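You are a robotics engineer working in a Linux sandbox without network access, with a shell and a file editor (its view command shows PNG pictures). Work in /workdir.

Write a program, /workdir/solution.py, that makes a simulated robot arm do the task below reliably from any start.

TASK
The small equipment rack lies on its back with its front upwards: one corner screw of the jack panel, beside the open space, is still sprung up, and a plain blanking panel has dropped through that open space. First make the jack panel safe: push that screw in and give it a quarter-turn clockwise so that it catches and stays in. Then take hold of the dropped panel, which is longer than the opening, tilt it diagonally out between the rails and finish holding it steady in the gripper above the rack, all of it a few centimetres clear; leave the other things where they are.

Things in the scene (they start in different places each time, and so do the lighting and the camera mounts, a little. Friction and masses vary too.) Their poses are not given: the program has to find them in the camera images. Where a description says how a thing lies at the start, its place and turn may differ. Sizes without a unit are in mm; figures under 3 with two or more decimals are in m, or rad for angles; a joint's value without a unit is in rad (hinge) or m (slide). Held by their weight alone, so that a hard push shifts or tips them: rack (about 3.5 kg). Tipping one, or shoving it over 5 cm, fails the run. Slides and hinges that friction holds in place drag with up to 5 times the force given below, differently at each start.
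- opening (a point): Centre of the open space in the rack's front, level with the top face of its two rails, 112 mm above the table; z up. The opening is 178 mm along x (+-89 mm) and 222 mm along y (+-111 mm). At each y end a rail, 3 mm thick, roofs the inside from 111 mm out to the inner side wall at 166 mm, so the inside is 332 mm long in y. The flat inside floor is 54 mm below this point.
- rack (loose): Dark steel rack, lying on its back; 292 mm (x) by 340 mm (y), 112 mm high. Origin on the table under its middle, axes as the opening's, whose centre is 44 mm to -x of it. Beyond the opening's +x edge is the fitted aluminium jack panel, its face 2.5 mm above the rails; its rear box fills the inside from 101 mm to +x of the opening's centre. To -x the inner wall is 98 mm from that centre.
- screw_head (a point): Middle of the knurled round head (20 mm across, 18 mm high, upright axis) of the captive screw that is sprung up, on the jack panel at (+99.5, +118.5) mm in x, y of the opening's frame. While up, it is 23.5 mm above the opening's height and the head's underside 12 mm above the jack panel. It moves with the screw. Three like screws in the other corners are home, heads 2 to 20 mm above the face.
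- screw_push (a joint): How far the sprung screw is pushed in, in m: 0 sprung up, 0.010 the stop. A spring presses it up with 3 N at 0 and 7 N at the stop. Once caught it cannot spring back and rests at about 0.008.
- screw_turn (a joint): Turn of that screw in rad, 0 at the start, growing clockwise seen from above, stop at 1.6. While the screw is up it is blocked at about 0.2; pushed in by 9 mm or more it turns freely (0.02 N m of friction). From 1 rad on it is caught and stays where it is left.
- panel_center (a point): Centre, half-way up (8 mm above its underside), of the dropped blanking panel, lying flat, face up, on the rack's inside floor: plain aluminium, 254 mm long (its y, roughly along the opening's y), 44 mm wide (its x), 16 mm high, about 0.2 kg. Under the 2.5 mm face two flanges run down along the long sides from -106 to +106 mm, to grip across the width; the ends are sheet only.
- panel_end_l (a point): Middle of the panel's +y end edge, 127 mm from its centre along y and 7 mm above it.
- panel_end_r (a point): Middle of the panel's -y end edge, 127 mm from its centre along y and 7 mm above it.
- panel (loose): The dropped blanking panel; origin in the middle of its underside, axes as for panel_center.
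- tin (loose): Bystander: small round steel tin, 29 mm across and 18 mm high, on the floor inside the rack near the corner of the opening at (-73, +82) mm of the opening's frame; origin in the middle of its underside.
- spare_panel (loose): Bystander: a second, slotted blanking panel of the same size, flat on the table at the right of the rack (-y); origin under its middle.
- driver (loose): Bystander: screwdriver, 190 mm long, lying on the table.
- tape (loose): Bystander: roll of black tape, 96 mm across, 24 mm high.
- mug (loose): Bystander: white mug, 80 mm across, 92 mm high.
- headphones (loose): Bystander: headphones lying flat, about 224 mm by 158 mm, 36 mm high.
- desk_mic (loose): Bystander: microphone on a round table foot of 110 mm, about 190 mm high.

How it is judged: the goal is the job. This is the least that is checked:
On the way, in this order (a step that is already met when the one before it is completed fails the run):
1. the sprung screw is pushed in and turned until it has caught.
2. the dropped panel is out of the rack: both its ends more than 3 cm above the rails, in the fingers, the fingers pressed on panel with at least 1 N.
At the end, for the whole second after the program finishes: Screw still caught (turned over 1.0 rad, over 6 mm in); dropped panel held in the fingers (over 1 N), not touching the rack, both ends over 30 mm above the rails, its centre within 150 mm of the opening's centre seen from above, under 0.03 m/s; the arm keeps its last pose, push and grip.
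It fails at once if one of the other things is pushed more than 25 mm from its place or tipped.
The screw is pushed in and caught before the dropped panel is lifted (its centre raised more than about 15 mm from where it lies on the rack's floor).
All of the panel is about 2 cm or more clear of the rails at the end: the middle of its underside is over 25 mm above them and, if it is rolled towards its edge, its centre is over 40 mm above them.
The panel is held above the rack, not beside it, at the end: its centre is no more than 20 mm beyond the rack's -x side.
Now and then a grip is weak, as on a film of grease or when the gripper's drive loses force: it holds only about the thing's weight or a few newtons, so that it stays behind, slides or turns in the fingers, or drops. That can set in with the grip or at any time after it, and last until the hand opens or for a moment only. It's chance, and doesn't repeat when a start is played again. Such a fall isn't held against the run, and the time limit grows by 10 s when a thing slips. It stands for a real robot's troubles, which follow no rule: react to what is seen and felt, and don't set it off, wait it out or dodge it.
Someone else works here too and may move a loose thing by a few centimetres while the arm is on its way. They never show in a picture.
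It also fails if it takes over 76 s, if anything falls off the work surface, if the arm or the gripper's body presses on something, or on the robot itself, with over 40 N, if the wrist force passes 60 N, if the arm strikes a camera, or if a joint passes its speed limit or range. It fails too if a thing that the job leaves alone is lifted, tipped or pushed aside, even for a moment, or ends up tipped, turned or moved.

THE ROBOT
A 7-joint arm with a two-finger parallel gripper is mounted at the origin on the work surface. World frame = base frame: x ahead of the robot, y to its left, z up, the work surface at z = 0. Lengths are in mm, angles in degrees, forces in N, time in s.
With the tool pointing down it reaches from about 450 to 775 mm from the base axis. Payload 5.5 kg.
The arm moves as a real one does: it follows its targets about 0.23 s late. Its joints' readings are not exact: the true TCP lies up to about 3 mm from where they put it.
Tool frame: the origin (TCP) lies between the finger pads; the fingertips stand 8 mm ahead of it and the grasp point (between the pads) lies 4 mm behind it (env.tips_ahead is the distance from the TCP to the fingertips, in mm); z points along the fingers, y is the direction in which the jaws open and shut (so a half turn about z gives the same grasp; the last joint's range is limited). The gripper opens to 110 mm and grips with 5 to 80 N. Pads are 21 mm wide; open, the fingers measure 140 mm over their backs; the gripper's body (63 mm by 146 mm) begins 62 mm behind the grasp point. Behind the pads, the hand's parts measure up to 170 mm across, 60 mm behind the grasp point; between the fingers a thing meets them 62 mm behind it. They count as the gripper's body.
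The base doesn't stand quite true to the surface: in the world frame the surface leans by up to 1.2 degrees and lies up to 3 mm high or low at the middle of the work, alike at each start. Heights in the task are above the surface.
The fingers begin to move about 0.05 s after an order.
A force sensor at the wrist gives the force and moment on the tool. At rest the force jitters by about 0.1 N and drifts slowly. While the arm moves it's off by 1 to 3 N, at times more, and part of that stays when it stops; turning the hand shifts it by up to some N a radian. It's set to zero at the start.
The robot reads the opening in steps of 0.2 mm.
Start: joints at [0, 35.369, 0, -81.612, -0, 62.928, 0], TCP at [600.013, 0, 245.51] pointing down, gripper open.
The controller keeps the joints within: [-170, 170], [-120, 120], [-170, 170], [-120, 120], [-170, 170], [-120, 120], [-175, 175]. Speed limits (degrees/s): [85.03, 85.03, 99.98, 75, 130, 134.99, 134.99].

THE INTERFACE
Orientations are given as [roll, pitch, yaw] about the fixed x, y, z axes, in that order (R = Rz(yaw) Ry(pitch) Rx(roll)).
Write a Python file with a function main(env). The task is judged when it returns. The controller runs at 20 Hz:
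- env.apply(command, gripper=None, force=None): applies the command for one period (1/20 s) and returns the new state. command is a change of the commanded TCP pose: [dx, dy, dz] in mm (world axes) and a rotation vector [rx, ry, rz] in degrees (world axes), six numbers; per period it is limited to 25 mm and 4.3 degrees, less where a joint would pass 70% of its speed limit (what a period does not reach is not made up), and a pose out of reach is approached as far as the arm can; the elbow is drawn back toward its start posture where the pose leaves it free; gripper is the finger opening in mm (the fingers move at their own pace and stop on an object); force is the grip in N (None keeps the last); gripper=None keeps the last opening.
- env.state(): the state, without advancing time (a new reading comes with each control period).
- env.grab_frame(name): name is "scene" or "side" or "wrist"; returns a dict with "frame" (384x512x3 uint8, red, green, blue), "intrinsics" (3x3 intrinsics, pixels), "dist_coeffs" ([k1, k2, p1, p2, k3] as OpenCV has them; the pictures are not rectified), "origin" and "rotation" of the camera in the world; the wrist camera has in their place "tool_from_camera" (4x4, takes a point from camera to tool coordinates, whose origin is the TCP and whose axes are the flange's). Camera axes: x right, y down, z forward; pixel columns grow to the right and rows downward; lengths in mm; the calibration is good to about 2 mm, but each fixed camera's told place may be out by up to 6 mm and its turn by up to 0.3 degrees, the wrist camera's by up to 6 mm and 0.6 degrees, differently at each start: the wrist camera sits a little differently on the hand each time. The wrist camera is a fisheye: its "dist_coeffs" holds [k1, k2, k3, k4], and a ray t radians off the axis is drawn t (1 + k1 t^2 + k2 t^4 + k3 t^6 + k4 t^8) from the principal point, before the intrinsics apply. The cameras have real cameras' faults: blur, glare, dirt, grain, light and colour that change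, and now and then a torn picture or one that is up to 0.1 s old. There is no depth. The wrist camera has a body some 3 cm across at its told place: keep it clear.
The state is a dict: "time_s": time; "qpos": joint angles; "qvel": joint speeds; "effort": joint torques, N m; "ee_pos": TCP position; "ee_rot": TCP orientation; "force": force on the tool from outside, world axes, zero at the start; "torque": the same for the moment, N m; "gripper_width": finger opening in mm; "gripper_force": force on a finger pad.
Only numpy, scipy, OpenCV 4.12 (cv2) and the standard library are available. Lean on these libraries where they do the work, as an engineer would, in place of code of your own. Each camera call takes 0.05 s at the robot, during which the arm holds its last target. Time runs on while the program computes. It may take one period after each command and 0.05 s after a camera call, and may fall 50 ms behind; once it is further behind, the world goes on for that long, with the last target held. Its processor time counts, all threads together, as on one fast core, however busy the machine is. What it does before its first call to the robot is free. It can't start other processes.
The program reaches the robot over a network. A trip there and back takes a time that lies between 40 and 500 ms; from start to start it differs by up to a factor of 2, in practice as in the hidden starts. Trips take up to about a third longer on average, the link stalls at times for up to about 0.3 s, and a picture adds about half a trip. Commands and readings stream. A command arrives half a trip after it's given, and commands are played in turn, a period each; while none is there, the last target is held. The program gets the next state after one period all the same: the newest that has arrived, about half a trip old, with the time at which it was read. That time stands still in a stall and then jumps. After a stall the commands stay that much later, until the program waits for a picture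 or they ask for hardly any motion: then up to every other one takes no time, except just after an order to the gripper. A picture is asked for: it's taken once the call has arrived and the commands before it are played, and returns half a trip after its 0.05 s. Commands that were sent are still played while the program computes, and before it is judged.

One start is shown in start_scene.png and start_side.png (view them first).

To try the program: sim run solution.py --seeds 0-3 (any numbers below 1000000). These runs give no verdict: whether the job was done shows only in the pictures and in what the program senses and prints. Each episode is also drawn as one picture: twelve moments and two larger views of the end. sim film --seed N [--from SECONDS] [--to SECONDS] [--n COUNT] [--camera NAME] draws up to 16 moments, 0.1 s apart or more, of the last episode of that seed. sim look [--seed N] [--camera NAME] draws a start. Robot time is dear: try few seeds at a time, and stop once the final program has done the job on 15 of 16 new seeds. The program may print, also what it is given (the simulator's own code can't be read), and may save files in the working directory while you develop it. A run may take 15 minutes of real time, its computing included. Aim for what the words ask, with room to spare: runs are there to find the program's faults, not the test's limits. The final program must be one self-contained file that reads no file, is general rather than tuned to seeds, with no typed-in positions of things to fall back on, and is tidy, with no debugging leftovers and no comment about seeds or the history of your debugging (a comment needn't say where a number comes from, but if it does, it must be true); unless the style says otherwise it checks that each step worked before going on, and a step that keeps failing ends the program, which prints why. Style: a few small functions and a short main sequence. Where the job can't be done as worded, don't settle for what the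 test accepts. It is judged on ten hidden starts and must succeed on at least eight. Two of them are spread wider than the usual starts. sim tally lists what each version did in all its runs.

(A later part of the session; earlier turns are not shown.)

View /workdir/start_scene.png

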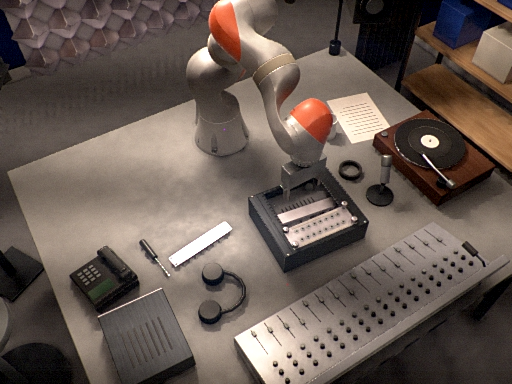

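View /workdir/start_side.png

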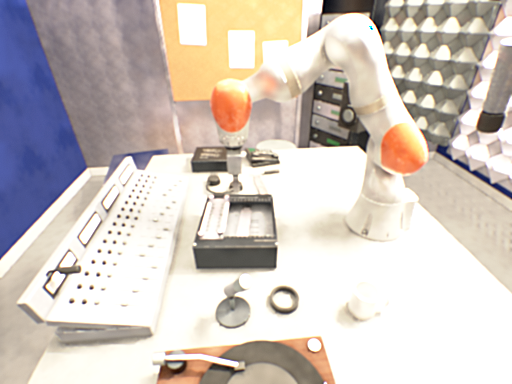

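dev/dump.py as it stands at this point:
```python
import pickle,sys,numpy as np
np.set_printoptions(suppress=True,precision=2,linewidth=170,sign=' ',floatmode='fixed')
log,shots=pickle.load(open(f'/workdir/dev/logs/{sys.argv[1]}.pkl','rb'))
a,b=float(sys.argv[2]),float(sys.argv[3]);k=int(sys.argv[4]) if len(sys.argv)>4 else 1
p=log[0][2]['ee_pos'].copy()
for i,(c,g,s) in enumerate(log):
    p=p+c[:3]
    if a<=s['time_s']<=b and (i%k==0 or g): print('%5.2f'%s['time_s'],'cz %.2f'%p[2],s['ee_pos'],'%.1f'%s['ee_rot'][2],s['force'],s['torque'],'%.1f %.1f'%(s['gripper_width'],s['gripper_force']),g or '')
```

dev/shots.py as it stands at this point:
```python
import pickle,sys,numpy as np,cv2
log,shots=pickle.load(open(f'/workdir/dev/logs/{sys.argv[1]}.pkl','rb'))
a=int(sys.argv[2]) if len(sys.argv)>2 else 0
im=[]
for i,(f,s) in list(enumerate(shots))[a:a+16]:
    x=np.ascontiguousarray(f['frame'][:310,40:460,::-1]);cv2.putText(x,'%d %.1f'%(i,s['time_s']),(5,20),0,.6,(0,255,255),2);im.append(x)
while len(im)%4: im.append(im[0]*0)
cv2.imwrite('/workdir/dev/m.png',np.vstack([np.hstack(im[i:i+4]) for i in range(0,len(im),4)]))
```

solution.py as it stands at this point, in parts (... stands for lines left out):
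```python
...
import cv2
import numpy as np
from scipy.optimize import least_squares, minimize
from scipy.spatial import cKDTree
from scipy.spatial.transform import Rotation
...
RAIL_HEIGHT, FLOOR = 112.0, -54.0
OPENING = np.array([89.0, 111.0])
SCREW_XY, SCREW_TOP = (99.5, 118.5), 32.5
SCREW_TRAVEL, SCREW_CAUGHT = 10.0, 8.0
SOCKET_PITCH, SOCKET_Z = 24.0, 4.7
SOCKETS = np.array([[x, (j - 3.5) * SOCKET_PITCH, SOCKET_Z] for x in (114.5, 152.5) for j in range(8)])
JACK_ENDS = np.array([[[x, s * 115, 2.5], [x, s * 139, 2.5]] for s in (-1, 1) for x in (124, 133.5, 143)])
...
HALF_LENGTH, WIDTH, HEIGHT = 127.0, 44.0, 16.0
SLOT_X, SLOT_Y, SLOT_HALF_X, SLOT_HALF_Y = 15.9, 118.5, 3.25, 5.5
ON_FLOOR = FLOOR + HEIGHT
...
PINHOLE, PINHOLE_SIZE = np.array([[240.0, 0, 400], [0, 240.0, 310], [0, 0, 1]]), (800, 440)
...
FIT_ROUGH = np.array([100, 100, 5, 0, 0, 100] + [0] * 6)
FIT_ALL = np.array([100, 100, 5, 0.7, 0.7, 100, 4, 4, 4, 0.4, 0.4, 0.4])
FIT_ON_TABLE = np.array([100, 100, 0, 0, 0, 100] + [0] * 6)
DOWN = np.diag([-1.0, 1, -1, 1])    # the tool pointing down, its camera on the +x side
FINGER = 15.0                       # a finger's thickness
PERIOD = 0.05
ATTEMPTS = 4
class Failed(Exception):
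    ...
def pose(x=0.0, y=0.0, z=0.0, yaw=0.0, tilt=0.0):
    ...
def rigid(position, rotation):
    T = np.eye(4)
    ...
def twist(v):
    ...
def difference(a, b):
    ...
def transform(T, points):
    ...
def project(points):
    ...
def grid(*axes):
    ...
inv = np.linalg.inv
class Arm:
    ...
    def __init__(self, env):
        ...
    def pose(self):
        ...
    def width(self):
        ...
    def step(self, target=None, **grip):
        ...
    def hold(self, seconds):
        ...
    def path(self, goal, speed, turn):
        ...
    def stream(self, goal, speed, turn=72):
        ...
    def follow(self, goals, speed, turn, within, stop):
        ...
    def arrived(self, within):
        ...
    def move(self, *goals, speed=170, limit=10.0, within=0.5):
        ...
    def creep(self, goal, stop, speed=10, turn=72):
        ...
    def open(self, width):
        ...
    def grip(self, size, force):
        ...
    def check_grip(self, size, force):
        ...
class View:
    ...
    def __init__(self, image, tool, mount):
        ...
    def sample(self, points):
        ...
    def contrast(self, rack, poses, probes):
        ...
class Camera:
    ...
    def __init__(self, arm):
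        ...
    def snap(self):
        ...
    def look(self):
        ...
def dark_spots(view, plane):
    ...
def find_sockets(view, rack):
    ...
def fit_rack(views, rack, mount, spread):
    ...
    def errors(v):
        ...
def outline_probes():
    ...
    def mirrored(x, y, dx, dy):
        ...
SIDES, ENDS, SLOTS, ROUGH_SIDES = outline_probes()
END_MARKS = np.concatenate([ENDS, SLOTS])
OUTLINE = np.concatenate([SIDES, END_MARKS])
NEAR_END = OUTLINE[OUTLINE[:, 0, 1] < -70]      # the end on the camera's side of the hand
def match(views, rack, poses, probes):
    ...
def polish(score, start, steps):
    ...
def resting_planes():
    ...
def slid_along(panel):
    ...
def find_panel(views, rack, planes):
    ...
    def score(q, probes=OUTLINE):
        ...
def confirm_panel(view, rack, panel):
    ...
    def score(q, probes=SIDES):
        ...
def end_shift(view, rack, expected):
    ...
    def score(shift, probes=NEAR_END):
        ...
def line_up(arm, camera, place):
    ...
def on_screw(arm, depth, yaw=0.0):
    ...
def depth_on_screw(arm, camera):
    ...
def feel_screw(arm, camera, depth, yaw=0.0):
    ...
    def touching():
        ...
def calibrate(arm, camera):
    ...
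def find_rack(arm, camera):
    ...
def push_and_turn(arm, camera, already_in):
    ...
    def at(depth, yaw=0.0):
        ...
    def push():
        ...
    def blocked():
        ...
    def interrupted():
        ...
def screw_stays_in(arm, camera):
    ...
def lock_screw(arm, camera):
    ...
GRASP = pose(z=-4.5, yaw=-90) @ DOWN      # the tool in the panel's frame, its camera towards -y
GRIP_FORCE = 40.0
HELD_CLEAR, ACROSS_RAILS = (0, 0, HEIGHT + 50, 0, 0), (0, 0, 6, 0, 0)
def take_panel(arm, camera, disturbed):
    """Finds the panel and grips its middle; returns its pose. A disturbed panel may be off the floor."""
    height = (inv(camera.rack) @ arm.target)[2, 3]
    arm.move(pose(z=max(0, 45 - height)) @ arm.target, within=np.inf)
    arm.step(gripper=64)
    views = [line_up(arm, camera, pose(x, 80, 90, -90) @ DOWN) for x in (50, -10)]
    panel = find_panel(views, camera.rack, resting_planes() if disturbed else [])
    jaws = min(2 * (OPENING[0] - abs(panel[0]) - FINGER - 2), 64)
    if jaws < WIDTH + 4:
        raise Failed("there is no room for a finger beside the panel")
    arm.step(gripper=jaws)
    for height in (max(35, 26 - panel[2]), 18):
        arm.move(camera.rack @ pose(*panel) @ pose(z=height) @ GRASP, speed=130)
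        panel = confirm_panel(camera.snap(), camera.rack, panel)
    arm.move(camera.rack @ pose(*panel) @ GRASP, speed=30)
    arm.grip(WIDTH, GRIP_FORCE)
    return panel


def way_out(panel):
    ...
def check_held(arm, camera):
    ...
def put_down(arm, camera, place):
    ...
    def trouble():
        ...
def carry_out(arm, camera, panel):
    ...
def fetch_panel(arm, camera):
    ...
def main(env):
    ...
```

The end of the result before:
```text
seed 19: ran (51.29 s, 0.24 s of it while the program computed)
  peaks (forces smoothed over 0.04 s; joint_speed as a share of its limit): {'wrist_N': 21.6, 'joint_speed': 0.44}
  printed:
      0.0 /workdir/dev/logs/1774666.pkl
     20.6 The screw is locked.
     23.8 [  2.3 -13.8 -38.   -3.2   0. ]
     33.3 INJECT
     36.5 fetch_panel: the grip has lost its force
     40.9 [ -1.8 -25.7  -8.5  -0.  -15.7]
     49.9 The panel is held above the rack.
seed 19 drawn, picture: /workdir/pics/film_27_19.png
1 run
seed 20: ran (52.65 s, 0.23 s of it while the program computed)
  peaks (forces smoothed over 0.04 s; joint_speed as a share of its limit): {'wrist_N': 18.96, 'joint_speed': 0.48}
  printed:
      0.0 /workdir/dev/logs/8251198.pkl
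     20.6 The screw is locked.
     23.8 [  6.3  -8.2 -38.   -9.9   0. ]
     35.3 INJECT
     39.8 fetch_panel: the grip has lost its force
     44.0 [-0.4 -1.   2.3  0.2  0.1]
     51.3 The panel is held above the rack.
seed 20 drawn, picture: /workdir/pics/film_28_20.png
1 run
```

```bash
cd /workdir; python3 dev/dump.py 1774666 33.5 37 4; python3 dev/dump.py 8251198 37.5 40.2 4; python3 dev/shots.py 1774666 9
```

View /workdir/dev/m.png

```text
33.58 cz 122.63 [ 513.50 -173.58  121.70] 98.7 [ 0.39 -0.50 -2.59] [ 0.52  0.09  0.00] 43.7 5.0 
33.99 cz 121.50 [ 513.89 -176.22  122.50] 98.7 [ 0.12 -0.23 -2.90] [ 0.57  0.09  0.00] 43.7 5.0 
34.18 cz 117.00 [ 513.93 -176.25  122.16] 98.7 [ 0.03 -0.05 -2.66] [ 0.57  0.09  0.00] 43.7 5.0 
34.38 cz 116.63 [ 513.97 -176.38  119.39] 98.7 [ 0.22 -0.38 -2.83] [ 0.57  0.10  0.01] 43.7 5.0 
34.59 cz 116.63 [ 514.00 -176.48  117.16] 98.7 [ 0.27 -0.11 -2.80] [ 0.56  0.09 -0.00] 43.7 5.0 {'force': 6}
34.78 cz 115.17 [ 514.03 -176.50  116.65] 98.7 [ 0.21 -0.40 -2.66] [ 0.56  0.09 -0.00] 43.7 6.0 
34.98 cz 112.27 [ 514.03 -176.50  116.00] 98.7 [ 0.21 -0.24 -2.67] [ 0.56  0.09  0.00] 43.7 6.0 
35.19 cz 109.36 [ 514.01 -176.50  113.83] 98.7 [ 0.26 -0.14 -2.40] [ 0.56  0.10  0.00] 43.7 6.0 
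35.29 cz 106.45 [ 514.04 -176.50  112.52] 98.7 [-0.07  0.03 -2.87] [ 0.56  0.09  0.00] 43.7 6.0 
35.59 cz 103.54 [ 514.00 -176.52  108.59] 98.7 [ 0.11 -0.30 -2.54] [ 0.56  0.10  0.01] 43.7 6.0 
35.79 cz 101.07 [ 514.02 -176.49  106.15] 98.7 [ 0.24 -0.15 -2.96] [ 0.56  0.09  0.00] 43.7 6.0 
35.99 cz 100.63 [ 514.03 -176.50  103.38] 98.7 [ 0.43 -0.11 -3.01] [ 0.57  0.10  0.00] 43.7 6.0 
36.19 cz 100.63 [ 514.01 -176.46  101.29] 98.7 [ 0.17  0.01 -2.86] [ 0.56  0.10  0.01] 43.7 6.0 
36.39 cz 100.74 [ 514.03 -176.48  100.68] 98.7 [ 0.11  0.01 -2.69] [ 0.56  0.09  0.00] 43.7 6.0 
36.59 cz 100.95 [ 514.01 -176.49  100.58] 98.7 [-0.04 -0.07 -2.73] [ 0.56  0.09 -0.00] 43.7 6.0 {'gripper': 54.0}
36.78 cz 100.95 [ 513.99 -176.52  100.79] 98.7 [ 0.17 -0.09  0.05] [ 0.41  0.07 -0.00] 50.8 0.0 
36.99 cz 110.21 [ 513.99 -176.46  100.90] 98.7 [ 0.18 -0.08  0.02] [ 0.41  0.06 -0.00] 54.0 0.0 
37.62 cz 125.99 [549.82 -71.77 129.04] 83.8 [ 1.29 -1.08 -2.22] [-0.01 -0.02 -0.00] 43.7 5.0 
37.83 cz 125.99 [549.79 -71.73 126.54] 83.8 [ 1.16 -0.53 -1.73] [-0.01 -0.02  0.00] 43.7 5.0 
37.88 cz 125.99 [549.79 -71.78 126.33] 83.8 [ 1.06 -0.56 -1.75] [-0.01 -0.02 -0.01] 43.7 5.0 {'force': 6}
38.02 cz 125.11 [549.81 -71.81 126.04] 83.8 [ 1.13 -0.73 -1.77] [-0.01 -0.02 -0.00] 43.7 6.0 
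38.23 cz 122.35 [549.83 -71.79 125.59] 83.8 [ 1.08 -0.40 -1.53] [-0.01 -0.02 -0.00] 43.7 6.0 
38.42 cz 119.44 [549.80 -71.78 123.73] 83.8 [ 1.33 -0.50 -1.65] [-0.00 -0.02  0.00] 43.7 6.0 
38.63 cz 116.53 [549.84 -71.79 120.99] 83.8 [ 1.44 -0.90 -1.85] [-0.01 -0.02 -0.01] 43.7 6.0 
38.83 cz 113.62 [549.82 -71.81 118.25] 83.8 [ 1.20 -0.82 -1.68] [-0.00 -0.02  0.00] 43.7 6.0 
39.02 cz 110.86 [549.80 -71.77 115.32] 83.8 [ 1.24 -0.90 -2.06] [-0.01 -0.02 -0.01] 43.7 6.0 
39.23 cz 109.99 [549.81 -71.79 112.36] 83.8 [ 1.14 -1.09 -1.79] [-0.01 -0.02 -0.00] 43.7 6.0 
39.42 cz 109.99 [549.80 -71.78 110.61] 83.8 [ 1.22 -1.05 -1.88] [-0.01 -0.02 -0.01] 43.7 6.0 
39.62 cz 110.07 [549.79 -71.80 110.04] 83.8 [ 0.99 -0.96 -1.70] [-0.01 -0.02 -0.01] 43.7 6.0 
39.78 cz 110.24 [549.77 -71.80 109.97] 83.8 [ 0.97 -0.75 -1.79] [-0.01 -0.02 -0.01] 43.7 6.0 {'gripper': 54.0}
40.02 cz 110.24 [549.80 -71.78 110.15] 83.8 [ 0.96 -0.79 -0.11] [-0.01 -0.02 -0.01] 49.7 0.0
```

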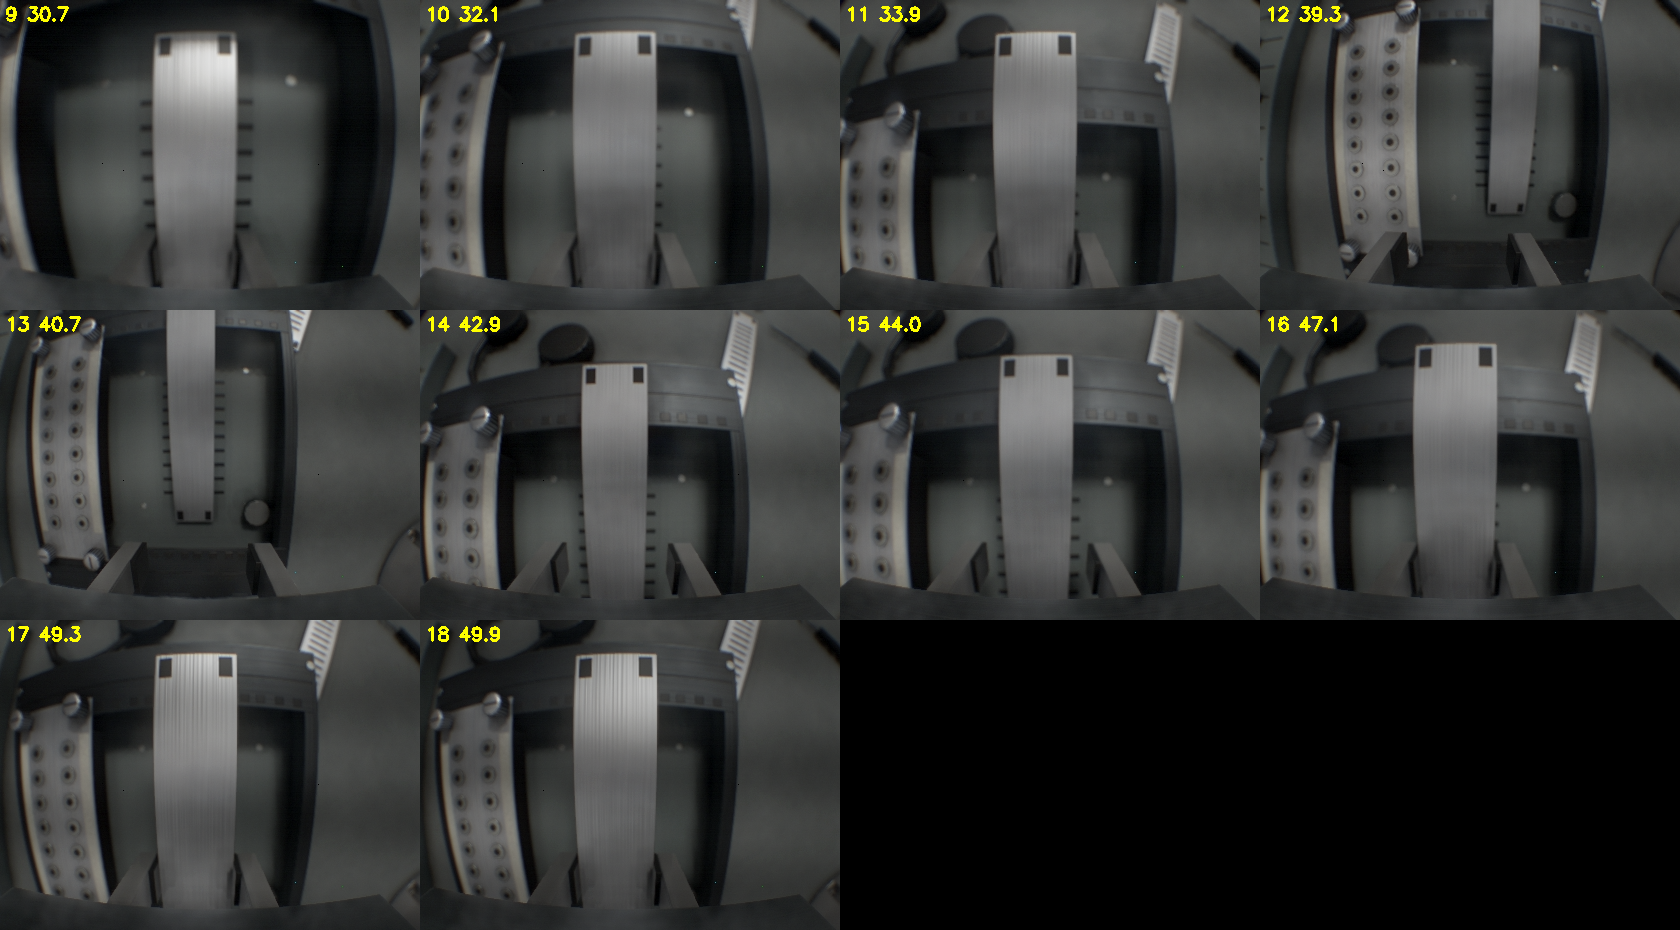

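```bash
cd /workdir; sed -i 's/pose(x, 80, 90, -90) @ DOWN) for x in (50, -10)\]/pose(x, y, 90, -90) @ DOWN) for x, y in ((60, 85), (5, 60))]/' solution.py; sed -n '1,/^# -* the screw/p' solution.py
```

```text
"""Lock the jack panel's sprung screw, then lift the dropped panel out of the rack.

Everything is seen with the wrist camera. The jack panel's 16 sockets give the
rack's pose and the camera's true place on the hand; the dropped panel is found
by its outline and the slots in its ends. Lengths are in mm, angles in degrees,
poses are 4x4 matrices. The rack's frame is that of its opening; the panel's
frame lies in the middle of its face.
"""
import cv2
import numpy as np
from scipy.optimize import least_squares, minimize
from scipy.spatial import cKDTree
from scipy.spatial.transform import Rotation

# The rack, in its own frame.
RAIL_HEIGHT, FLOOR = 112.0, -54.0
OPENING = np.array([89.0, 111.0])
SCREW_XY, SCREW_TOP = (99.5, 118.5), 32.5
SCREW_TRAVEL, SCREW_CAUGHT = 10.0, 8.0
SOCKET_PITCH, SOCKET_Z = 24.0, 4.7
SOCKETS = np.array([[x, (j - 3.5) * SOCKET_PITCH, SOCKET_Z] for x in (114.5, 152.5) for j in range(8)])
JACK_ENDS = np.array([[[x, s * 115, 2.5], [x, s * 139, 2.5]] for s in (-1, 1) for x in (124, 133.5, 143)])

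# The dropped panel.
HALF_LENGTH, WIDTH, HEIGHT = 127.0, 44.0, 16.0
SLOT_X, SLOT_Y, SLOT_HALF_X, SLOT_HALF_Y = 15.9, 118.5, 3.25, 5.5
ON_FLOOR = FLOOR + HEIGHT

# The pinhole camera to which the fisheye's pictures are rectified.
PINHOLE, PINHOLE_SIZE = np.array([[240.0, 0, 400], [0, 240.0, 310], [0, 0, 1]]), (800, 440)

# How far a fit may change the rack's pose (six numbers) and the camera's mount (six more).
FIT_ROUGH = np.array([100, 100, 5, 0, 0, 100] + [0] * 6)
FIT_ALL = np.array([100, 100, 5, 0.7, 0.7, 100, 4, 4, 4, 0.4, 0.4, 0.4])
FIT_ON_TABLE = np.array([100, 100, 0, 0, 0, 100] + [0] * 6)

DOWN = np.diag([-1.0, 1, -1, 1])    # the tool pointing down, its camera on the +x side
FINGER = 15.0                       # a finger's thickness
PERIOD = 0.05
ATTEMPTS = 4


class Failed(Exception):
    """A step did not work; the message says why."""


# ---------------------------------------------------------------- geometry

def pose(x=0.0, y=0.0, z=0.0, yaw=0.0, tilt=0.0):
    """Pose(s) at x, y, z, turned by yaw about z and then by tilt about their own x."""
    x, y, z, a, b = np.broadcast_arrays(x, y, z, np.radians(yaw), np.radians(tilt))
    ca, sa, cb, sb, o = np.cos(a), np.sin(a), np.cos(b), np.sin(b), np.zeros(a.shape)
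    rows = [ca, -sa * cb, sa * sb, x, sa, ca * cb, -ca * sb, y, o, sb, cb, z, o, o, o, o + 1]
    return np.stack(rows, -1).reshape(a.shape + (4, 4))


def rigid(position, rotation):
    T = np.eye(4)
    T[:3, :3], T[:3, 3] = rotation.as_matrix(), position
    return T


def twist(v):
    """Pose from a shift and a rotation vector."""
    return rigid(v[:3], Rotation.from_rotvec(v[3:], degrees=True))


def difference(a, b):
    """Shift and rotation vector, in world axes, from pose a to pose b."""
    return np.r_[b[:3, 3] - a[:3, 3], Rotation.from_matrix(b[:3, :3] @ a[:3, :3].T).as_rotvec(degrees=True)]


def transform(T, points):
    return points @ T[..., :3, :3].swapaxes(-1, -2) + T[..., None, :3, 3]


def project(points):
    """Pixels of points given in the camera's frame."""
    return points[..., :2] / np.maximum(points[..., 2:], 1) * PINHOLE[0, 0] + PINHOLE[:2, 2]


def grid(*axes):
    return np.stack(np.meshgrid(*axes, indexing="ij"), -1).reshape(-1, len(axes))


inv = np.linalg.inv


# ---------------------------------------------------------------- arm

class Arm:
    """Streams smooth, force-guarded moves and keeps track of the commanded pose."""

    def __init__(self, env):
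        self.env, self.state = env, env.state()
        self.target = self.pose

    @property
    def pose(self):
        return rigid(self.state["ee_pos"], Rotation.from_euler("xyz", self.state["ee_rot"], degrees=True))

    @property
    def width(self):
        return self.state["gripper_width"]

    def step(self, target=None, **grip):
        target = self.target if target is None else target
        self.state = self.env.apply(difference(self.target, target), **grip)
        self.target = target

    def hold(self, seconds):
        """Stands still; returns the mean force and moment of the last readings."""
        readings, end = [], self.state["time_s"] + seconds
        while self.state["time_s"] < end:
            self.step()
            readings.append(np.r_[self.state["force"], self.state["torque"]])
        return np.mean(readings[-4:], 0)

    def path(self, goal, speed, turn):
        """One pose per period on the straight way to goal, with gentle ends."""
        start, d = self.target, difference(self.target, goal)
        seconds = max(np.linalg.norm(d[:3]) / speed, abs(d[5]) / turn, np.linalg.norm(d[3:5]) / 25)
        ramp = np.arange(1, np.ceil(seconds / PERIOD) + 5)
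        pace = np.minimum(np.minimum(ramp, ramp[::-1]), 5)
        for s in np.cumsum(pace) / pace.sum():
            yield rigid(start[:3, 3] + s * d[:3],
                        Rotation.from_rotvec(s * d[3:], degrees=True) * Rotation.from_matrix(start[:3, :3]))

    def stream(self, goal, speed, turn=72):
        """Commands the way to goal without waiting for the arm."""
        for target in self.path(goal, speed, turn):
            self.step(target)

    def follow(self, goals, speed, turn, within, stop):
        """Goes through the goals until stop() or arrival; returns whether stop() ended it."""
        for goal in goals:
            for target in self.path(goal, speed, turn):
                self.step(target)
                if stop():
                    return True
        end = self.state["time_s"] + 1.3
        while self.state["time_s"] < end and not self.arrived(within):
            self.step()
            if stop():
                return True
        return False

    def arrived(self, within):
        error = difference(self.pose, self.target)
        return np.linalg.norm(error[:3]) < within and np.linalg.norm(error[3:]) < 0.6 * within

    def move(self, *goals, speed=170, limit=10.0, within=0.5):
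        """Goes through the goals; backs off and fails if the force changes by more than limit."""
        rest = self.state["force"]
        for _ in range(2):
            if self.follow(goals, speed, 72, within, lambda: np.linalg.norm(self.state["force"] - rest) > limit):
                self.stream(self.pose, 400)
                raise Failed("the hand ran into something")
            if self.arrived(within):
                return
            self.target, goals = self.pose, goals[-1:]      # the controller has cut commands short
        raise Failed("the arm cannot reach its goal")

    def creep(self, goal, stop, speed=10, turn=72):
        """Goes towards goal until stop(); returns whether that happened."""
        return self.follow([goal], speed, turn, 0.4, stop)

    def open(self, width):
        self.step(gripper=width)
        end = self.state["time_s"] + 2.5
        while abs(self.width - width) > 2:
            if self.state["time_s"] > end:
                raise Failed("the fingers do not open")
            self.step()

    def grip(self, size, force):
        """Shuts the fingers on a thing of the given size."""
        self.step(gripper=0, force=force)
        end = self.state["time_s"] + 1.2
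        while self.state["gripper_force"] < 0.7 * force and self.state["time_s"] < end:
            self.step()
        self.hold(0.15)
        self.check_grip(size, force)

    def check_grip(self, size, force):
        if abs(self.width - size) > 4:
            raise Failed(f"the fingers are {self.width:.0f} mm apart instead of {size:.0f} mm")
        if self.state["gripper_force"] < 0.4 * force:
            raise Failed("the grip has lost its force")


# ---------------------------------------------------------------- seeing

class View:
    """A rectified wrist picture as log brightness; NaN where the hand is in the way."""

    def __init__(self, image, tool, mount):
        self.image, self.tool, self.camera = image, tool, tool @ mount
        self.sockets = self.pixels = None       # the sockets found in it, and where

    def sample(self, points):
        """Brightness at an (n, m, 3) array of points in the camera's frame."""
        return cv2.remap(self.image, project(points).astype(np.float32), None, cv2.INTER_LINEAR,
                         borderValue=np.nan)

    def contrast(self, rack, poses, probes):
        """For a thing at each of the poses in the rack, how much brighter the first point of each
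        probe is than the second, from -1 to 1; NaN where either is hidden."""
        eye = inv(rack) @ self.camera
        points = transform(poses.astype(np.float32), probes.reshape(-1, 3).astype(np.float32))
        values = self.sample(transform(inv(eye).astype(np.float32), points))
        below = np.minimum(points[..., 2:], 0)
        crossing = points[..., :2] + (points[..., :2] - eye[:2, 3]) * below / (eye[2, 3] - below)
        values[(below[..., 0] < 0) & (np.abs(crossing) > OPENING - 1.5).any(-1)] = np.nan
        step = values[:, 0::2] - values[:, 1::2]
        return step / (np.abs(step) + 0.3)


class Camera:
    """The wrist camera, its place on the hand, and the rack's pose as last seen."""

    def __init__(self, arm):
        self.arm, self.maps, self.mount = arm, None, None
        self.rack, self.freedom = pose(z=RAIL_HEIGHT), FIT_ROUGH

    def snap(self):
        shot = self.arm.env.grab_frame("wrist")
        self.arm.state = self.arm.env.state()
        if self.maps is None:
            self.mount = shot["tool_from_camera"]
            self.maps = cv2.fisheye.initUndistortRectifyMap(
                shot["intrinsics"], shot["dist_coeffs"], np.eye(3), PINHOLE, PINHOLE_SIZE, cv2.CV_32FC1)
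        light = np.log(cv2.GaussianBlur(shot["frame"].mean(2, dtype=np.float32), (0, 0), 0.6) + 8)
        image = cv2.remap(light, *self.maps, cv2.INTER_LINEAR, borderValue=np.nan)
        jaw, margin = self.arm.width / 2, 6 if self.freedom is FIT_ROUGH else 1.5
        fingers = [grid([-10.5 - margin, 10.5 + margin], [s * (jaw - margin), s * (jaw + FINGER + margin)], [-66, 8])
                   for s in (-1, 1)]
        for part in fingers + [grid([-26 - margin, 60], [-85, 85], [-66])]:
            corners = project(transform(inv(self.mount), part)).astype(np.int32)
            cv2.fillConvexPoly(image, cv2.convexHull(corners), np.nan)
        return View(image, self.arm.pose, self.mount)

    def look(self):
        """Takes a picture and finds the rack in it."""
        for _ in range(3):
            view = self.snap()
            found = find_sockets(view, self.rack)
            if found:
                rack, view.sockets, view.pixels = found
                rack, _, error = fit_rack([view], rack, self.mount, self.freedom)
                if error < 1.5:
                    self.rack = rack
                    return view
        raise Failed("the jack panel cannot be seen")


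def dark_spots(view, plane):
    """Centres of the socket-sized dark spots, as x, y on the given plane."""
    size = 560
    corner = (inv(plane) @ view.camera)[:2, 3] - size / 2
    to_pixels = PINHOLE @ (inv(view.camera) @ plane @ pose(*corner))[:3, [0, 1, 3]]
    flat = cv2.warpPerspective(view.image, to_pixels, (size, size), flags=cv2.WARP_INVERSE_MAP | cv2.INTER_LINEAR,
                               borderValue=np.nan)
    spot = np.nan_to_num(cv2.GaussianBlur(flat, (15, 15), 4) - cv2.GaussianBlur(flat, (9, 9), 1.6))
    y, x = np.nonzero((spot == cv2.dilate(spot, np.ones((13, 13)))) & (spot > 0.04))
    centres = []
    for i, j in zip(x, y):
        patch = spot[j - 4:j + 5, i - 4:i + 5] - 0.4 * spot[j, i]
        if patch.shape == (9, 9) and max(patch[::8].max(), patch[:, ::8].max()) < 0.2 * spot[j, i]:
            m = cv2.moments(np.maximum(patch, 0))
            centres.append([i - 4 + m["m10"] / m["m00"], j - 4 + m["m01"] / m["m00"]])
    return np.reshape(centres, (-1, 2)) + corner


def find_sockets(view, rack):
    """Matches the socket grid in the plane of a rough rack pose: (pose, sockets seen, their pixels) or None."""
    plane = rack @ pose(z=SOCKET_Z)
    spots = dark_spots(view, plane)
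    gaps = spots[None] - spots[:, None]
    a, b = np.nonzero((np.abs(np.linalg.norm(gaps, axis=2) - SOCKET_PITCH) < 2.5)
                      & (gaps[..., 1] > 0.6 * SOCKET_PITCH))
    if len(a) < 3:
        return None
    yaw = np.degrees(np.arctan2(-gaps[a, b, 0], gaps[a, b, 1]))
    guesses = (pose(*spots[a].T, 0, yaw)[:, None] @ pose(*-SOCKETS[:, :2].T)).reshape(-1, 4, 4)
    distance, nearest = cKDTree(spots).query(transform(guesses, SOCKETS)[..., :2])
    # The grid also fits nearly as well one socket along: the plate's ends and the last pose settle that.
    ends = np.fmax(view.contrast(rack, guesses, JACK_ENDS), 0).mean(1)
    unmoved = np.linalg.norm(guesses[:, :2, 3], axis=1) < 10
    best = np.argmax(np.maximum(1 - (distance / 8) ** 2, 0).sum(1) + 3 * ends + 0.7 * unmoved)
    seen = distance[best] < 7
    if seen.sum() < 6:
        return None
    hits = np.c_[spots[nearest[best, seen]], np.zeros(seen.sum())]
    return rack @ guesses[best], SOCKETS[seen], project(transform(inv(view.camera) @ plane, hits))


def fit_rack(views, rack, mount, spread):
    """Fits the rack's pose and the camera's mount to the sockets in the views, each number about as far
    as its spread allows. Returns both, and the worst view's median error in pixels."""
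    def errors(v):
        v = v * spread
        placed, eye = rack @ twist(v[:6]), mount @ twist(v[6:])
        return [project(transform(inv(w.tool @ eye) @ placed, w.sockets)) - w.pixels for w in views]

    fit = least_squares(lambda v: np.r_[np.concatenate(errors(v)).ravel() / 0.4, v], np.zeros(12),
                        loss="soft_l1", x_scale="jac", ftol=1e-4, max_nfev=40)
    v = fit.x * spread
    return rack @ twist(v[:6]), mount @ twist(v[6:]), max(np.median(np.hypot(*e.T)) for e in errors(fit.x))


def outline_probes():
    """Pairs of points, the first on the panel's bright face and the second just across an edge:
    for its long sides, its ends and its slots."""
    def mirrored(x, y, dx, dy):
        return [[[s * (x - dx), t * (y - dy), 0], [s * (x + dx), t * (y + dy), 0]] for s in (-1, 1) for t in (-1, 1)]

    sides = [mirrored(WIDTH / 2, y, 1.3, 0) for y in np.arange(7, 110, 14)]
    ends = [mirrored(x, HALF_LENGTH, 0, 1.3) for x in (3, 9)]
    slots = [mirrored(SLOT_X + s * SLOT_HALF_X, SLOT_Y + y, -s * 1.3, 0) for s in (-1, 1) for y in (-2.5, 2.5)]
    slots += [mirrored(SLOT_X, SLOT_Y + s * SLOT_HALF_Y, 0, -s * 1.5) for s in (-1, 1)]
    rough = [mirrored(WIDTH / 2, y, 2.5, 0) for y in np.arange(8, 80, 16)]
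    return [np.concatenate(p) for p in (sides, ends, slots, rough)]


SIDES, ENDS, SLOTS, ROUGH_SIDES = outline_probes()
END_MARKS = np.concatenate([ENDS, SLOTS])
OUTLINE = np.concatenate([SIDES, END_MARKS])
NEAR_END = OUTLINE[OUTLINE[:, 0, 1] < -70]      # the end on the camera's side of the hand


def match(views, rack, poses, probes):
    """How well a panel at each of the poses in the rack explains the views."""
    return sum(np.nansum(view.contrast(rack, poses.reshape(-1, 4, 4), probes) - 0.1, 1) for view in views)


def polish(score, start, steps):
    """The nearby maximum of score; parameters whose step is zero stay as they are."""
    basis = np.diag(steps)[np.nonzero(steps)]
    simplex = np.vstack([np.zeros(len(basis)), np.eye(len(basis))])
    best = minimize(lambda v: -score(start + v @ basis)[0], simplex[0], method="Nelder-Mead",
                    options={"initial_simplex": simplex, "xatol": 0.1, "fatol": 0.05, "maxfev": 200})
    return start + best.x @ basis


def resting_planes():
    """Height at y = 0 and tilt of the panel's face when it lies across both rails or leans on one."""
    leaning = [(2.5, 10), (16.5, 13), (16.5, 15), (17, 17.5), (17, 20), (17, 23), (16, 3.5)]
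    return [(2.5, 0), (HEIGHT, 0)] + [
        (z - OPENING[1] * np.tan(np.radians(tilt)), s * tilt) for z, tilt in leaning for s in (-1, 1)]


def slid_along(panel):
    """The panel at every place along its own length."""
    return panel + np.outer(np.arange(-80, 81), np.r_[pose(*panel)[:3, 1], 0, 0])


def find_panel(views, rack, planes):
    """The panel's x, y, z, yaw and tilt in the rack, on the floor or near one of the planes.
    Its long sides are found first, then its ends."""
    def score(q, probes=OUTLINE):
        return match(views, rack, pose(*q.T), probes)

    lines = []
    for z, tilt in [(ON_FLOOR, 0)] + planes:
        guesses = grid(np.arange(-66, 67, 3), [0], [z], np.arange(-30, 31, 2), [tilt])
        lines.append(guesses[score(guesses, ROUGH_SIDES).argmax()])
    panels = []
    for line in lines[:1] + sorted(lines[1:], key=lambda q: -score(q, ROUGH_SIDES)[0])[:3]:
        free = float(line[2] != ON_FLOOR)
        slid = slid_along(polish(lambda q: score(q, SIDES), line, [1, 0, 3 * free, 0.7, 1.5 * free]))
        panel = polish(score, slid[score(slid, END_MARKS).argmax()], [0.7, 1, 2 * free, 0.4, free])
        if not free or panel[2] > ON_FLOOR + 10:
            panels.append(panel)
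    panel = max(panels, key=lambda q: score(q)[0])
    if score(panel, SIDES)[0] < 3 or score(panel, SLOTS)[0] < 1:
        raise Failed("the dropped panel cannot be seen")
    return panel


def confirm_panel(view, rack, panel):
    """Checks that the panel still lies where it was found; returns its pose, refined across its width."""
    def score(q, probes=SIDES):
        return match([view], rack, pose(*q.T), probes)

    near = polish(score, panel, [0.7, 0, 0, 0.4, 0])
    slid = slid_along(near)
    ends = score(slid, END_MARKS)
    elsewhere = ends.max() > 2.5 and abs(slid[ends.argmax(), 1] - near[1]) > 10
    if elsewhere or np.abs(near - panel).max() > 4 or score(near)[0] < 2:
        raise Failed("the dropped panel has moved")
    return near


def end_shift(view, rack, expected):
    """How far the panel's near end is from where the expected pose puts it; infinite if it is not found."""
    def score(shift, probes=NEAR_END):
        return match([view], rack, expected @ pose(*shift.T), probes)

    shifts = grid([-1, 1], np.arange(-24, 25, 1.5), np.arange(-24, 25, 3))
    shift = polish(score, shifts[score(shifts).argmax()], [0.5, 0.7, 1.5])
    return shift if score(shift, SLOTS)[0] > 1 else np.full(3, np.inf)


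# ---------------------------------------------------------------- the screw
```

```bash
cd /workdir; sed -i 's/np.arange(-30, 31, 2), \[tilt\]/np.arange(-38, 39, 2), [tilt]/' solution.py; md5sum solution.py; sim run solution.py --seeds 1000-1007
```

```text
d7037f7e72c70907e78bb9842aa1ee98  solution.py
seed 1000: ran (38.74 s, 0.05 s of it while the program computed)
  peaks (forces smoothed over 0.04 s; joint_speed as a share of its limit): {'wrist_N': 18.29, 'joint_speed': 0.51}
  printed:
    The screw is locked.
    The panel is held above the rack.
seed 1001: ran (40.3 s)
  peaks (forces smoothed over 0.04 s; joint_speed as a share of its limit): {'wrist_N': 21.74, 'joint_speed': 0.45}
  printed:
    The screw is locked.
    The panel is held above the rack.
seed 1002: ran (41.51 s, 0.05 s of it while the program computed)
  peaks (forces smoothed over 0.04 s; joint_speed as a share of its limit): {'wrist_N': 21.23, 'joint_speed': 0.52}
  printed:
    The screw is locked.
    The panel is held above the rack.
seed 1003: ran (39.21 s)
  peaks (forces smoothed over 0.04 s; joint_speed as a share of its limit): {'wrist_N': 22.54, 'joint_speed': 0.45}
  printed:
    The screw is locked.
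    The panel is held above the rack.
seed 1004: ran (38.26 s)
  peaks (forces smoothed over 0.04 s; joint_speed as a share of its limit): {'wrist_N': 18.65, 'joint_speed': 0.53}
  printed:
    The screw is locked.
    The panel is held above the rack.
seed 1005: ran (40.34 s)
  peaks (forces smoothed over 0.04 s; joint_speed as a share of its limit): {'wrist_N': 19.81, 'joint_speed': 0.49}
  printed:
    The screw is locked.
    The panel is held above the rack.
seed 1006: ran (38.48 s)
  peaks (forces smoothed over 0.04 s; joint_speed as a share of its limit): {'wrist_N': 18.87, 'joint_speed': 0.51}
  printed:
    The screw is locked.
    The panel is held above the rack.
seed 1007: ran (37.78 s)
  peaks (forces smoothed over 0.04 s; joint_speed as a share of its limit): {'wrist_N': 20.14, 'joint_speed': 0.48}
  printed:
    The screw is locked.
    The panel is held above the rack.
seed 1000 drawn, picture: /workdir/pics/film_36_1000.png
seed 1001 drawn, picture: /workdir/pics/film_36_1001.png
seed 1002 drawn, picture: /workdir/pics/film_36_1002.png
seed 1003 drawn, picture: /workdir/pics/film_36_1003.png
seed 1004 drawn, picture: /workdir/pics/film_36_1004.png
seed 1005 drawn, picture: /workdir/pics/film_36_1005.png
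seed 1006 drawn, picture: /workdir/pics/film_36_1006.png
seed 1007 drawn, picture: /workdir/pics/film_36_1007.png
8 run
```

```bash
cd /workdir; sim run solution.py --seeds 1008-1015 | grep -v drawn; python3 -c "
import cv2,glob,numpy as np
for k,lo in enumerate((1000,1008)):
  im=[cv2.resize(cv2.imread(glob.glob(f'pics/film_*_{s}.png')[0])[675:],None,fx=.7,fy=.7,interpolation=cv2.INTER_AREA) for s in range(lo,lo+8)]
  cv2.imwrite(f'dev/end{k}.png',np.vstack([np.hstack(im[i:i+2]) for i in range(0,8,2)]))"; sim tally
```

View /workdir/dev/end0.png

View /workdir/dev/end1.png

```text
seed 1008: ran (38.98 s, 0.05 s of it while the program computed)
  peaks (forces smoothed over 0.04 s; joint_speed as a share of its limit): {'wrist_N': 19.27, 'joint_speed': 0.48}
  printed:
    The screw is locked.
    The panel is held above the rack.
seed 1009: ran (37.62 s)
  peaks (forces smoothed over 0.04 s; joint_speed as a share of its limit): {'wrist_N': 18.88, 'joint_speed': 0.54}
  printed:
    The screw is locked.
    The panel is held above the rack.
seed 1010: ran (36.41 s)
  peaks (forces smoothed over 0.04 s; joint_speed as a share of its limit): {'wrist_N': 17.47, 'joint_speed': 0.5}
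  printed:
    The screw is locked.
    The panel is held above the rack.
seed 1011: ran (38.24 s, 0.05 s of it while the program computed)
  peaks (forces smoothed over 0.04 s; joint_speed as a share of its limit): {'wrist_N': 18.18, 'joint_speed': 0.49}
  printed:
    The screw is locked.
    The panel is held above the rack.
seed 1012: ran (37.33 s)
  peaks (forces smoothed over 0.04 s; joint_speed as a share of its limit): {'wrist_N': 19.32, 'joint_speed': 0.52}
  printed:
    The screw is locked.
    The panel is held above the rack.
seed 1013: ran (39.59 s, 0.05 s of it while the program computed)
  peaks (forces smoothed over 0.04 s; joint_speed as a share of its limit): {'wrist_N': 20.37, 'joint_speed': 0.51}
  printed:
    The screw is locked.
    The panel is held above the rack.
seed 1014: ran (51.48 s, 0.33 s of it while the program computed)
  peaks (forces smoothed over 0.04 s; joint_speed as a share of its limit): {'wrist_N': 19.71, 'joint_speed': 0.53}
  printed:
    The screw is locked.
    fetch_panel: the grip has lost its force
    The panel is held above the rack.
seed 1015: ran (37.39 s)
  peaks (forces smoothed over 0.04 s; joint_speed as a share of its limit): {'wrist_N': 19.51, 'joint_speed': 0.49}
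  printed:
    The screw is locked.
    The panel is held above the rack.
8 run
versions 1-5: 10 runs
version 6, inj_b.py: 1 runs, on seeds 6; peak wrist force 19 N, highest fall 31 mm, largest shift of a thing to be left alone 0 mm
version 7, inj_c.py: 1 runs, on seeds 7; peak wrist force 21 N, highest fall 0 mm, largest shift of a thing to be left alone 0 mm
version 8, inj_d.py: 1 runs, on seeds 8; peak wrist force 27 N, highest fall 0 mm, largest shift of a thing to be left alone 1 mm
version 9, inj_a.py: 1 runs, on seeds 5; peak wrist force 20 N, highest fall 11 mm, largest shift of a thing to be left alone 0 mm
version 10, inj_c.py: 1 runs, on seeds 7; peak wrist force 21 N, highest fall 16 mm, largest shift of a thing to be left alone 0 mm
version 11, inj_d.py: 1 runs, on seeds 8; peak wrist force 17 N, highest fall 0 mm, largest shift of a thing to be left alone 0 mm
version 12, logged.py: 8 runs, on seeds 9-16; peak wrist force 24 N, highest fall 0 mm, largest shift of a thing to be left alone 0 mm
version 13, inj_a.py: 1 runs, on seeds 17; peak wrist force 20 N, highest fall 0 mm, largest shift of a thing to be left alone 0 mm
version 14, inj_b.py: 1 runs, on seeds 18; peak wrist force 21 N, highest fall 0 mm, largest shift of a thing to be left alone 0 mm
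version 15, inj_a.py: 1 runs, on seeds 19; peak wrist force 22 N, highest fall 1 mm, largest shift of a thing to be left alone 0 mm
version 16, inj_b.py: 1 runs, on seeds 20; peak wrist force 19 N, highest fall 1 mm, largest shift of a thing to be left alone 0 mm
version 17, solution.py as it stands: 16 runs, on seeds 1000-1015; peak wrist force 22 N, highest fall 0 mm, largest shift of a thing to be left alone 0 mm
```

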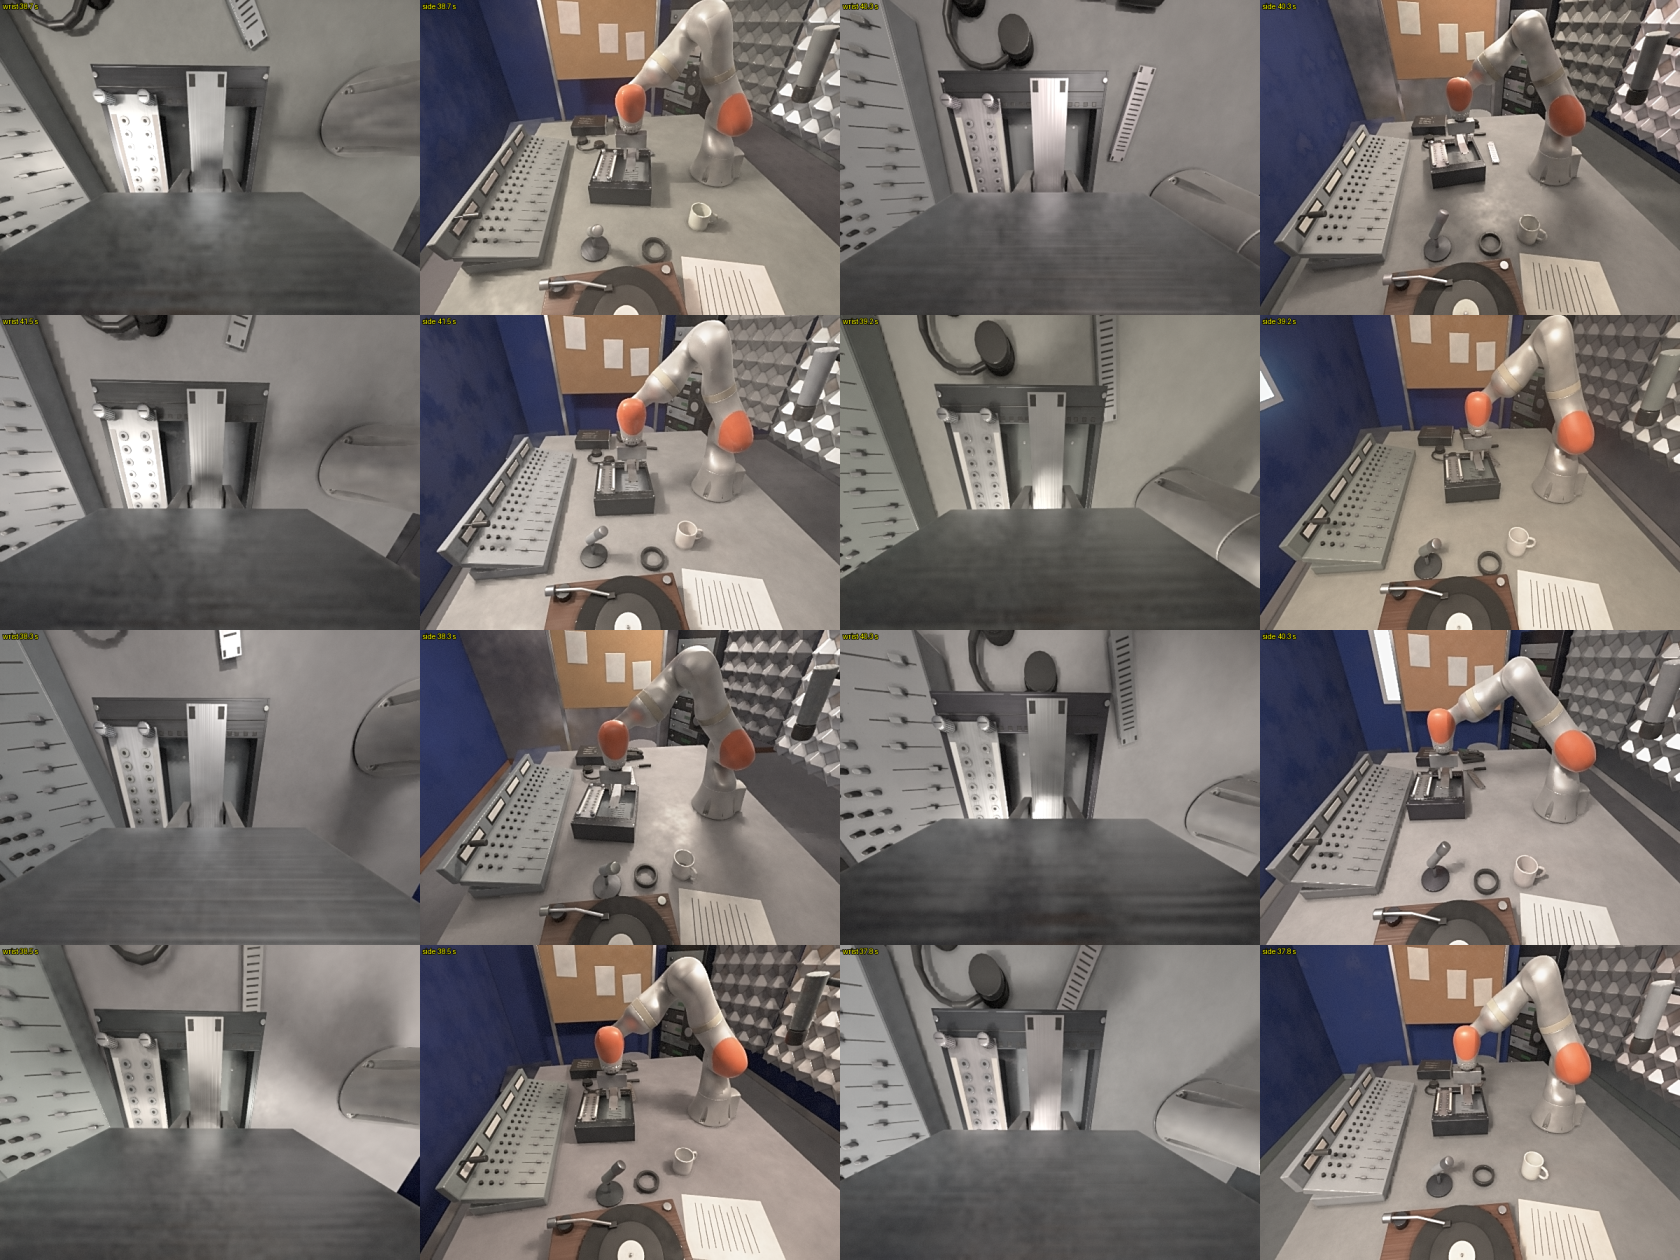

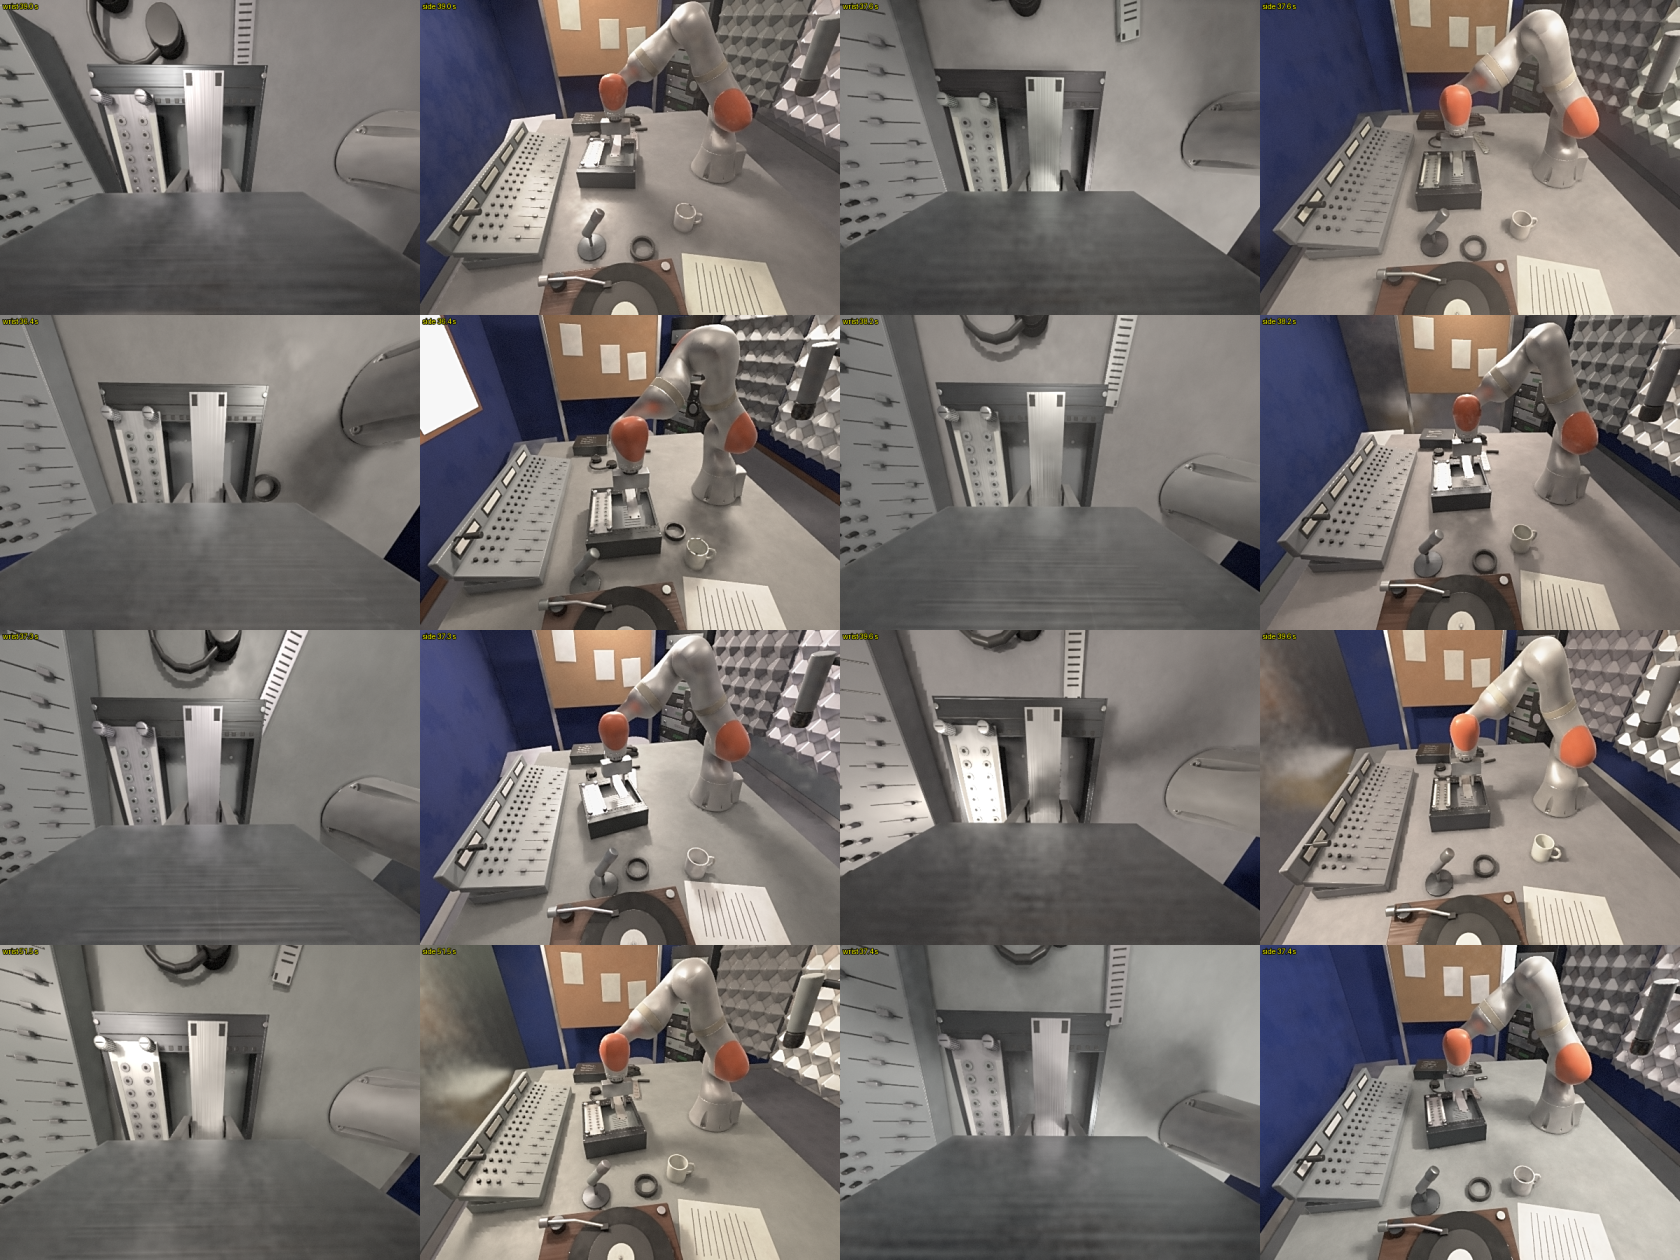

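```bash
cd /workdir; mv inj_*.py logged.py probe*.py dev/; rm -rf __pycache__; md5sum solution.py; grep -ciE "dbg|seed|pickle" solution.py; ls
```

```text
d7037f7e72c70907e78bb9842aa1ee98  solution.py
0
dev
pics
solution.py
start_scene.png
start_side.png
```

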